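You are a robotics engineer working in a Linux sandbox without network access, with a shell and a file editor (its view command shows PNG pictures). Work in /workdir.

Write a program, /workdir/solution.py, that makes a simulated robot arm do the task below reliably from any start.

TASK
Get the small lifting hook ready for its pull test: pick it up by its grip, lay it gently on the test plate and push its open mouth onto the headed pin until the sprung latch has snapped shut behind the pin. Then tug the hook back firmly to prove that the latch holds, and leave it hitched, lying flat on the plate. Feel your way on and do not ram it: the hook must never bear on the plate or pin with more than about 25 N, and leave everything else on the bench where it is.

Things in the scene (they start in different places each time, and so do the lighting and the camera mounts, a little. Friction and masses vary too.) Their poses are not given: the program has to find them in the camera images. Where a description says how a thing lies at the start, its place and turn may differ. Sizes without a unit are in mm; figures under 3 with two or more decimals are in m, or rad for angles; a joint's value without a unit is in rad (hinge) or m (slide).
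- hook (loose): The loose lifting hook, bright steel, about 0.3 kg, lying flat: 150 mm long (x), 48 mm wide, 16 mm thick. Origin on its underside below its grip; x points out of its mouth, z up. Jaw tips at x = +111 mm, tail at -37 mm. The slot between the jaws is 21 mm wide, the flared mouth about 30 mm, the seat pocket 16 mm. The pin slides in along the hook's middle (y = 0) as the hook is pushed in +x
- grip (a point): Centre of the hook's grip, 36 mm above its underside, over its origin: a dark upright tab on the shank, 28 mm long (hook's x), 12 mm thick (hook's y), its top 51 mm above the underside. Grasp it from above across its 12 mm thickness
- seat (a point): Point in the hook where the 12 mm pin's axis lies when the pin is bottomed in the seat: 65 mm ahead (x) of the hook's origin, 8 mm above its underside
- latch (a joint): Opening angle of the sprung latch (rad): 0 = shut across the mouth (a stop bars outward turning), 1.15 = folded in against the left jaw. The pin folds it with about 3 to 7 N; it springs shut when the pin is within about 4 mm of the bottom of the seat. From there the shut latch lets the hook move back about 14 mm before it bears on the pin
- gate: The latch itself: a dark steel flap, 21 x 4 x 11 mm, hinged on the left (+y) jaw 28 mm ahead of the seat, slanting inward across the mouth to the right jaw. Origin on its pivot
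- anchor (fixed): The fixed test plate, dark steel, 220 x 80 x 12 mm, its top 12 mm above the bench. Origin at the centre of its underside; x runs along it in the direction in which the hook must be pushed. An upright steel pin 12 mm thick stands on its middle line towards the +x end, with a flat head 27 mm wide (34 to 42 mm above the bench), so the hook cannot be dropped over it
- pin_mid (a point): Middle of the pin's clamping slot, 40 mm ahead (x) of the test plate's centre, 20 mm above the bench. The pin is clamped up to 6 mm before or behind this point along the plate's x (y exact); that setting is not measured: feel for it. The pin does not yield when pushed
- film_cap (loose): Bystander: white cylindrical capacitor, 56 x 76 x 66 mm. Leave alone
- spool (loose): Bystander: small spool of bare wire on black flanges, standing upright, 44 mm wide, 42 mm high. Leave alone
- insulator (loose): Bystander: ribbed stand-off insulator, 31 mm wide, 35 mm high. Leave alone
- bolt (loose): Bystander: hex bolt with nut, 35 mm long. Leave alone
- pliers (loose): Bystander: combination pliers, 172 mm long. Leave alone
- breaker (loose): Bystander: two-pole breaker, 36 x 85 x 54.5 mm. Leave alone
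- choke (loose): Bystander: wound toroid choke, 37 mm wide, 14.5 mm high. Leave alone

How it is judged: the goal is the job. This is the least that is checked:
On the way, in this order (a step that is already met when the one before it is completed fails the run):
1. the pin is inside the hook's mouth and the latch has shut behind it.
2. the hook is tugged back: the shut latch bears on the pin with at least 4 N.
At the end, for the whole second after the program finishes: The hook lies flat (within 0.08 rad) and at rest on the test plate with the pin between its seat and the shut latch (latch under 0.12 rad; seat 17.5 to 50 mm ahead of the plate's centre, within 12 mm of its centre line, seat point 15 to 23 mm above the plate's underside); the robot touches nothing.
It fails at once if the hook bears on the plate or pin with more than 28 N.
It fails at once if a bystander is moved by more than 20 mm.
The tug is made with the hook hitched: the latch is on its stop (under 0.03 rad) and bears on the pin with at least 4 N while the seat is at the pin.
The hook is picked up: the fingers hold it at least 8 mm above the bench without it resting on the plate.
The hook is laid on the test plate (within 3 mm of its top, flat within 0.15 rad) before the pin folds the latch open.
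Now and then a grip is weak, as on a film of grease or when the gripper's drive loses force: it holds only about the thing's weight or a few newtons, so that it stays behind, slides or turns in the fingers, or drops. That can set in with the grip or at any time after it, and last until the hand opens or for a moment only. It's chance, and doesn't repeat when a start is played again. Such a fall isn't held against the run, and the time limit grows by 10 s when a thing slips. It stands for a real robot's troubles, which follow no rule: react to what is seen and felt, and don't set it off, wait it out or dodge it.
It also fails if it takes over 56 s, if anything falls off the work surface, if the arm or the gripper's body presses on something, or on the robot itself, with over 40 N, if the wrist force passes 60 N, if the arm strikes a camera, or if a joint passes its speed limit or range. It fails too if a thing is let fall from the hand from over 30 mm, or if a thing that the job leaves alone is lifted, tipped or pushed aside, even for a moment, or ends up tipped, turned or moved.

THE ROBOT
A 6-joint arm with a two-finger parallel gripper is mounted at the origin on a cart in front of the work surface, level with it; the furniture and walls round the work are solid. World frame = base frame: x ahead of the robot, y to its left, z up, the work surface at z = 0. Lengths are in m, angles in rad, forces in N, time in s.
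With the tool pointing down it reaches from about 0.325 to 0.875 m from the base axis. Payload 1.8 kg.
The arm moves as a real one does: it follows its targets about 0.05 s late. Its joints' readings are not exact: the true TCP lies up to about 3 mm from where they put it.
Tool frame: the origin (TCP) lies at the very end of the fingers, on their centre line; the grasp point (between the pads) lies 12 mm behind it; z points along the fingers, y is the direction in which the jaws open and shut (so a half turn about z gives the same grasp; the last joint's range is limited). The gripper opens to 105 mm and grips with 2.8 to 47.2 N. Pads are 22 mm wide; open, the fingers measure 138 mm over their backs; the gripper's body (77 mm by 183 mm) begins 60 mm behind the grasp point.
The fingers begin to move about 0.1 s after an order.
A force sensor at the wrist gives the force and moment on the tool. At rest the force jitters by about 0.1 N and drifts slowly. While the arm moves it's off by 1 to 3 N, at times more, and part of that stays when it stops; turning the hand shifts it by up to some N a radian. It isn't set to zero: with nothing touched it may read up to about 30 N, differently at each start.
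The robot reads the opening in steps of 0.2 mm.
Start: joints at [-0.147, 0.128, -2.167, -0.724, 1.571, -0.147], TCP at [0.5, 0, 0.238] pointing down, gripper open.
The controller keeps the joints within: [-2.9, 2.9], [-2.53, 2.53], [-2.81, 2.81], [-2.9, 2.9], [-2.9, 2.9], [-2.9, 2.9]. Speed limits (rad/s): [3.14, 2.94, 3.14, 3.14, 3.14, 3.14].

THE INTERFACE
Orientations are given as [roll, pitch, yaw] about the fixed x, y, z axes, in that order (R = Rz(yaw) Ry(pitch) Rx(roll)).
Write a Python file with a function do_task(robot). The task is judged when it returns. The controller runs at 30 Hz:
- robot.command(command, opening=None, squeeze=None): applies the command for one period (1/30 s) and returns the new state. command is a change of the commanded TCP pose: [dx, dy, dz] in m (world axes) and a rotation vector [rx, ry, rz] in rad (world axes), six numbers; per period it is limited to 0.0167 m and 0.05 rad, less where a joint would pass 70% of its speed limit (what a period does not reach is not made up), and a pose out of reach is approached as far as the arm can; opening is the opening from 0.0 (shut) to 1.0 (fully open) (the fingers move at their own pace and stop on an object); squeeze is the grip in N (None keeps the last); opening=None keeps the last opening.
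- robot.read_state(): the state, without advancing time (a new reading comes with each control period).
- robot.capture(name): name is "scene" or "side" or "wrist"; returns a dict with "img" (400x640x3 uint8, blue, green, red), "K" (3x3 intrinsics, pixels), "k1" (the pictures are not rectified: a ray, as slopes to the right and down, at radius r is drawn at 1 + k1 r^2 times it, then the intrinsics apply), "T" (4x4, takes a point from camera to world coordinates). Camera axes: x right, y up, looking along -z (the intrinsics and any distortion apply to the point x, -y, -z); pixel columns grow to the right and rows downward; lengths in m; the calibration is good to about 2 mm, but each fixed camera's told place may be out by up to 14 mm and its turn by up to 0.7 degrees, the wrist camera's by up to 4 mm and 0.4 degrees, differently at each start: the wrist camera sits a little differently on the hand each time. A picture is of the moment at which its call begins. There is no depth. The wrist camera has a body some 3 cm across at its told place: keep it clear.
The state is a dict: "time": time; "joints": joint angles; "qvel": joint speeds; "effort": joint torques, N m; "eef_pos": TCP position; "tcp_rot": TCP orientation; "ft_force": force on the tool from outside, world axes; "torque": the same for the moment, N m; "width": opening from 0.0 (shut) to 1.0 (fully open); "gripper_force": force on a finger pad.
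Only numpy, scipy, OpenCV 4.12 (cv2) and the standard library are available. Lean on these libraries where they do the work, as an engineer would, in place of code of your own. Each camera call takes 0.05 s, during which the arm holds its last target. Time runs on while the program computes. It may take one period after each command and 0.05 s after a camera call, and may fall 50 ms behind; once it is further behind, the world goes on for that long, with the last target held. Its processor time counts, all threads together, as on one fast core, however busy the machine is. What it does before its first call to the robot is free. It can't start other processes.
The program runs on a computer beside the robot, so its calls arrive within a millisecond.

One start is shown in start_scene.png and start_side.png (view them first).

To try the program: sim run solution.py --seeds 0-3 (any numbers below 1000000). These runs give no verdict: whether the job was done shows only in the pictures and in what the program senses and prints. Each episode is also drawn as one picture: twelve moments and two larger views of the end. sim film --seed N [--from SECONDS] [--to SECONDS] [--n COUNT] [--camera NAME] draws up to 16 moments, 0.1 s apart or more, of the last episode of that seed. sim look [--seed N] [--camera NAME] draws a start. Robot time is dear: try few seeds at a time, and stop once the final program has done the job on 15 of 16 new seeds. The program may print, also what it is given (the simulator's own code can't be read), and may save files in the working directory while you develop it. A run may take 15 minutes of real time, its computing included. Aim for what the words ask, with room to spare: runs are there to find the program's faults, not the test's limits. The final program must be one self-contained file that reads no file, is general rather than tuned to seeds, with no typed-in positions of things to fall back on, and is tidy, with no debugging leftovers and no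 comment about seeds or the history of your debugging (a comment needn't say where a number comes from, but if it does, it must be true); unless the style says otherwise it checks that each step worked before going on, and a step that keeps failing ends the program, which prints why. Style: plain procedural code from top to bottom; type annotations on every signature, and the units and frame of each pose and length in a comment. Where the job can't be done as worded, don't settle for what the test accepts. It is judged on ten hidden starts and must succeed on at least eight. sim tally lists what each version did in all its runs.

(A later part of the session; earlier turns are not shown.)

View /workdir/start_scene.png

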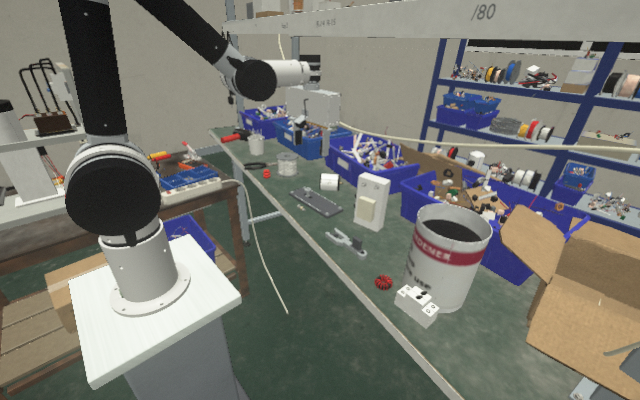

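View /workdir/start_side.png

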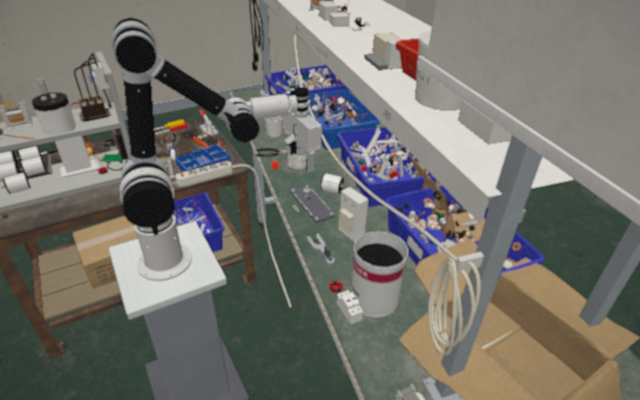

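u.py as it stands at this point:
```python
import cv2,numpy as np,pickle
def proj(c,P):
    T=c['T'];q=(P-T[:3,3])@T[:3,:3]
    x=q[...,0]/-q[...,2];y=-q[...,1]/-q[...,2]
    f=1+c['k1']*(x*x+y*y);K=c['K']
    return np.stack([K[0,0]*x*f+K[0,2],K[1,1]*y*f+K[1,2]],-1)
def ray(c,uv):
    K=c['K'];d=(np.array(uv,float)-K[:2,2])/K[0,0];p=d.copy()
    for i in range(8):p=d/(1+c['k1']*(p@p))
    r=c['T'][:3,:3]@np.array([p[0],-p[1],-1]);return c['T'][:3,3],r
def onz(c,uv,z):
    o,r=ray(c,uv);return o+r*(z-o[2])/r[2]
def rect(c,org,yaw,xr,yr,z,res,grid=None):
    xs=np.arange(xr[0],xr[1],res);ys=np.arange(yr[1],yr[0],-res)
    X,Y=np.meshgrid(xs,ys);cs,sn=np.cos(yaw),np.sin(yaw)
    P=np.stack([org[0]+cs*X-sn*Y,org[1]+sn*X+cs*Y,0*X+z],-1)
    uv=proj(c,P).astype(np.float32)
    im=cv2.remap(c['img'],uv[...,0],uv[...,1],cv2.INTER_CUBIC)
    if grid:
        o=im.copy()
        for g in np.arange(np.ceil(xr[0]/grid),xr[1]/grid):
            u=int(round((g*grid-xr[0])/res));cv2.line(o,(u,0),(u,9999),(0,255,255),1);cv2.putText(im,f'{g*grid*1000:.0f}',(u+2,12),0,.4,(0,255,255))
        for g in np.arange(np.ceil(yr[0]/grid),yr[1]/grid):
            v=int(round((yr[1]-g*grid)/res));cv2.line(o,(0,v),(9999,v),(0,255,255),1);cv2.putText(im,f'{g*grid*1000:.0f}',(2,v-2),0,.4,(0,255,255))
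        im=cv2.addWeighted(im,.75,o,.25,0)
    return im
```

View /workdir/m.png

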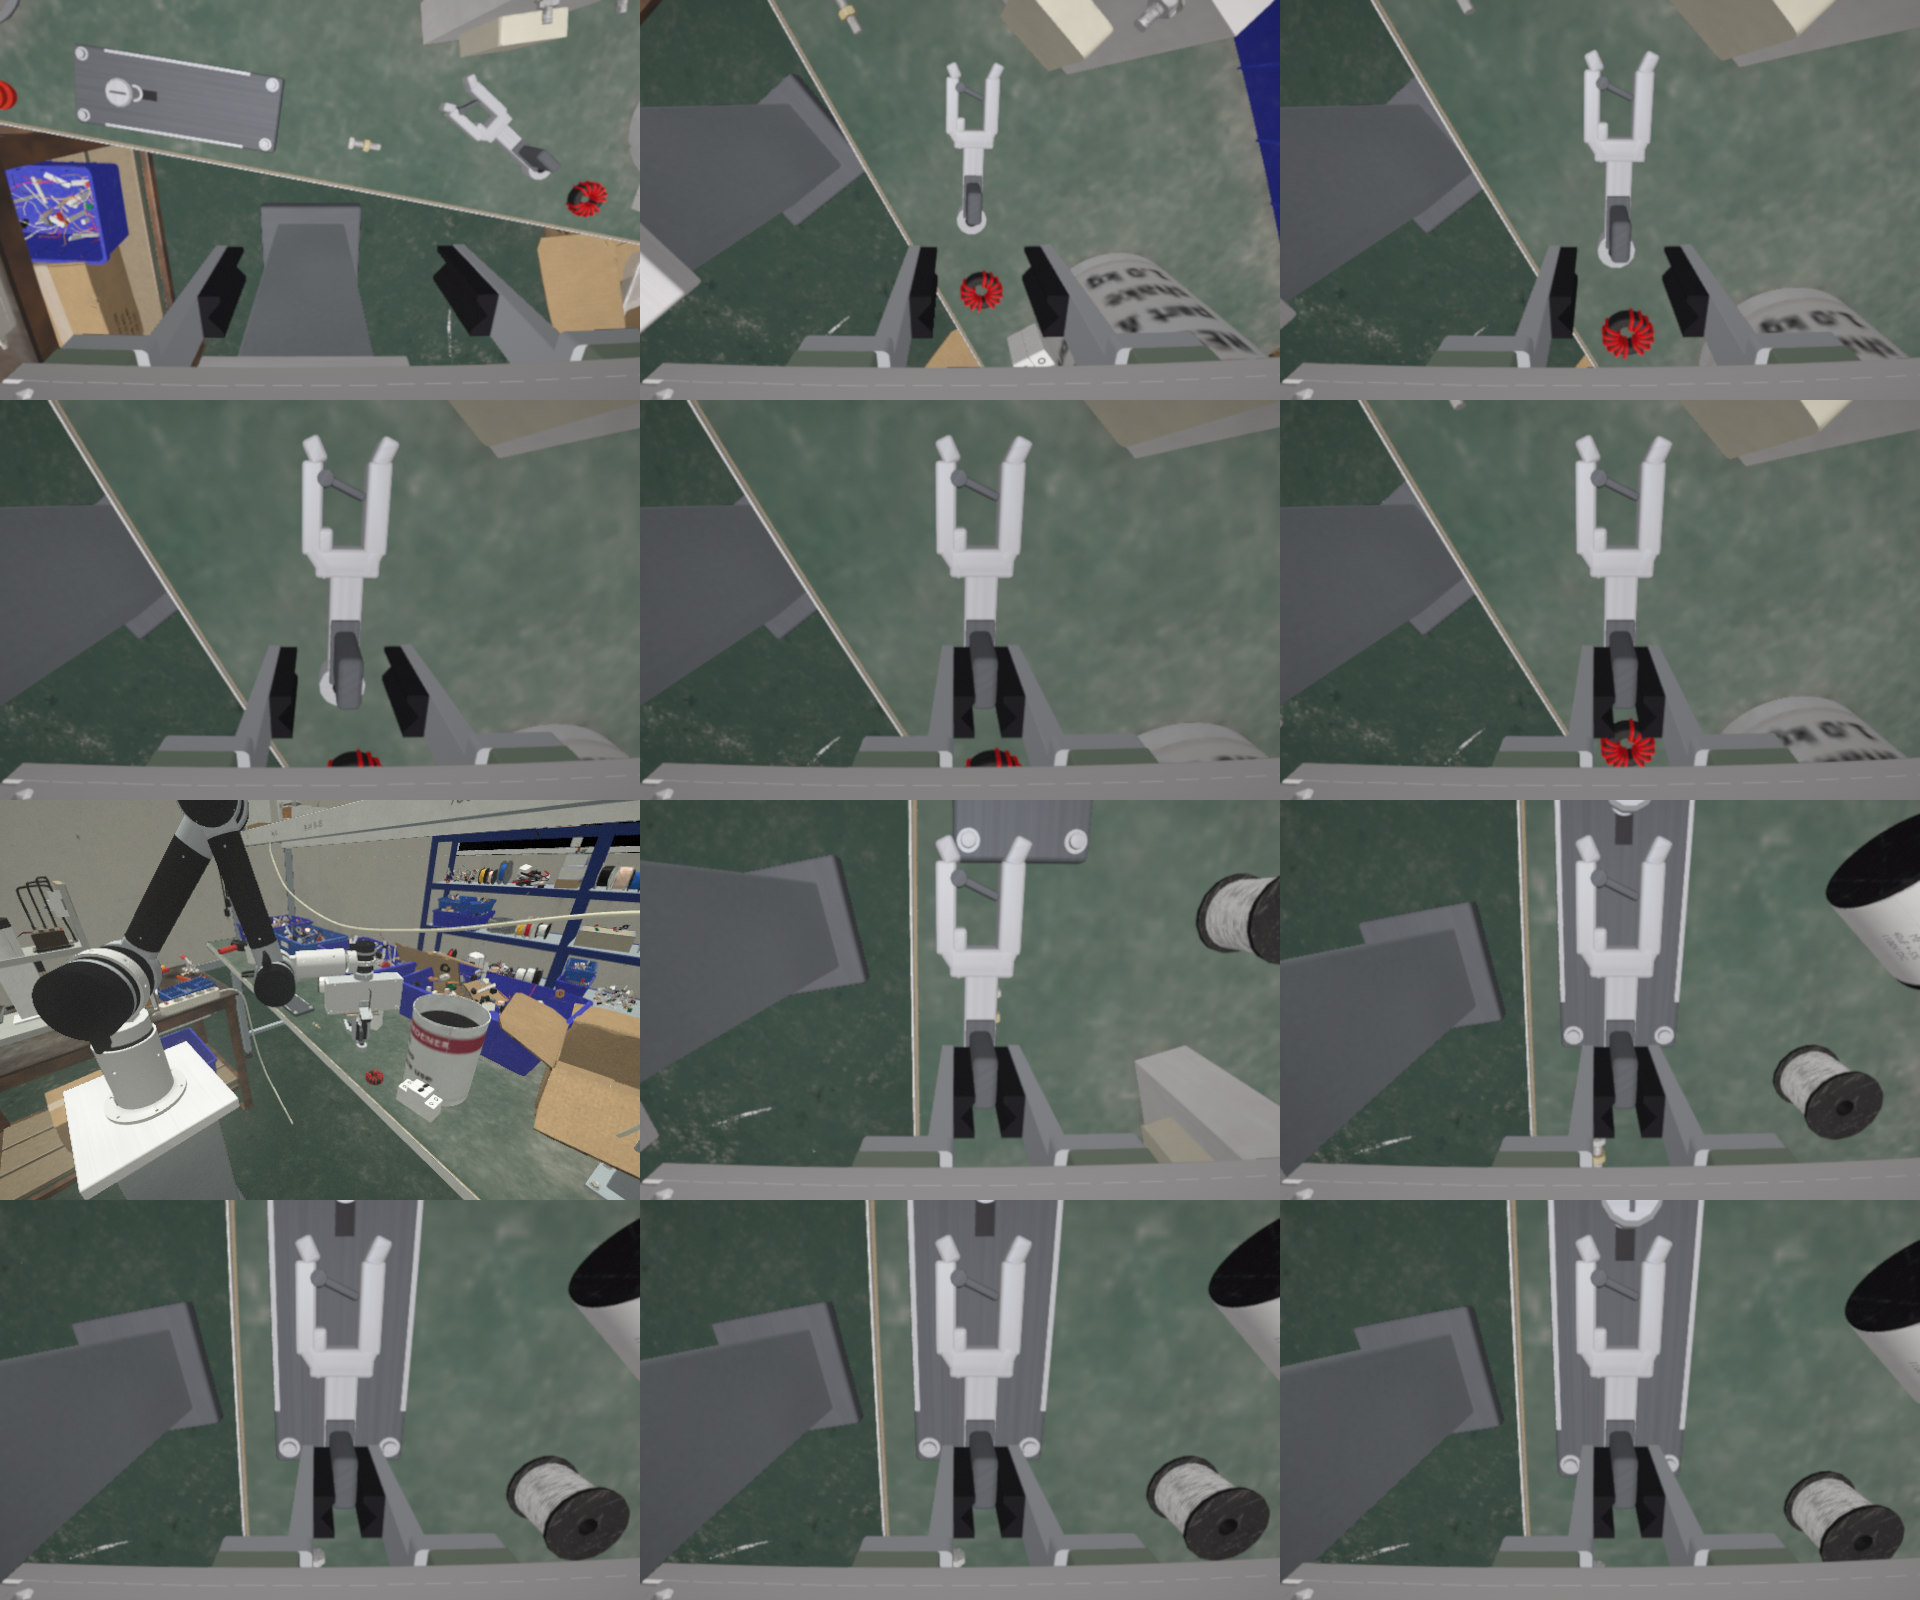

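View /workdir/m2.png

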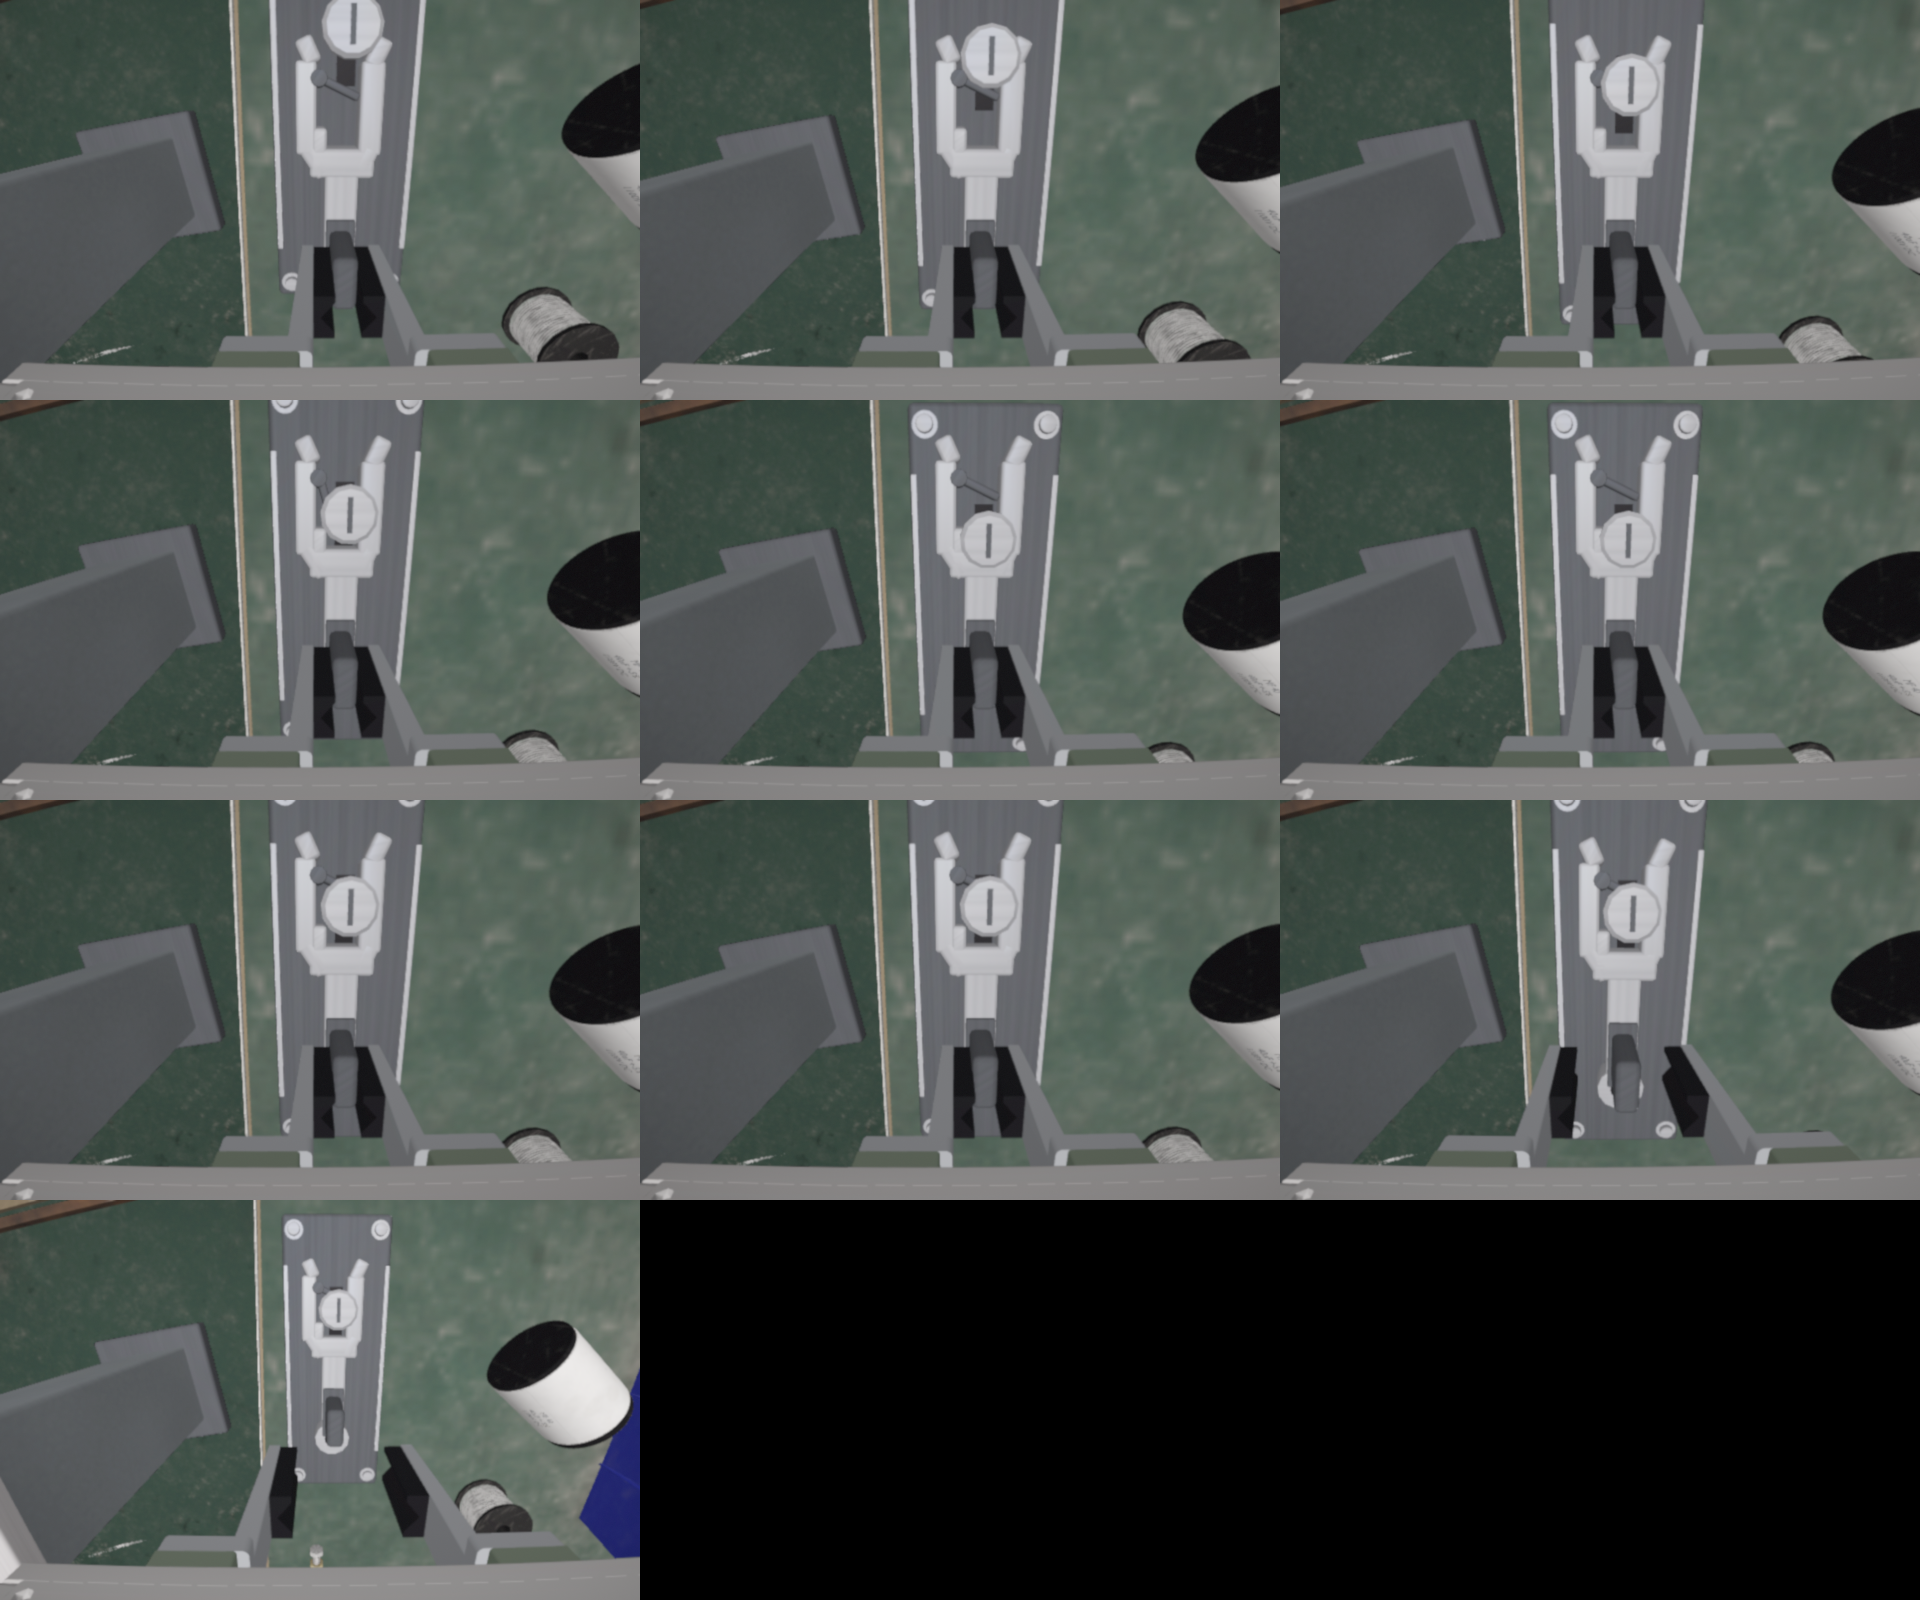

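```bash
cd /workdir; mkdir -p sv; cat > survey.py <<'E'
import numpy as np, pickle, os, time
def do_task(robot):
    d=np.array([-0.05,-0.03,-0.01]);p=0
    for i in range(1,19):
        u=i/18;q=3*u*u-2*u**3;robot.command([*(d*(q-p)),0,0,0]);p=q
    for i in range(6):s=robot.command([0]*6)
    c=robot.capture('wrist')
    n=f'sv/{time.time_ns()}.pkl';print(n)
    pickle.dump((c,s),open(n,'wb'))
E
sim run survey.py --seeds 1-20 | grep -E "^seed.*ran|sv/" | paste - - | awk '{gsub(":","",$2); print "mv",$NF,"sv/s"$2".pkl"}' | sh; ls sv
python3 -c "
from u import *
ims=[rect(pickle.load(open(f'sv/s{i}.pkl','rb'))[0],(0,0),np.pi/2,(-.45,.32),(-.66,-.36),0.012,.0012,.05) for i in range(1,21)]
ims.append(ims[0]*0)
cv2.imwrite('m.png',np.vstack([np.hstack(ims[i:i+3]) for i in range(0,21,3)]))
o,L=pickle.load(open('d/p1.pkl','rb'))
ims=[rect(o[i][1],(.4675,-.2534),np.radians(53.2),(-.045,.125),(-.032,.032),0.016,.0001,.005) for i in (2,3)]
cv2.imwrite('m2.png',np.vstack(ims))
"
```

View /workdir/m.png

View /workdir/m2.png

```text
s1.pkl
s10.pkl
s11.pkl
s12.pkl
s13.pkl
s14.pkl
s15.pkl
s16.pkl
s17.pkl
s18.pkl
s19.pkl
s2.pkl
s20.pkl
s3.pkl
s4.pkl
s5.pkl
s6.pkl
s7.pkl
s8.pkl
s9.pkl
```

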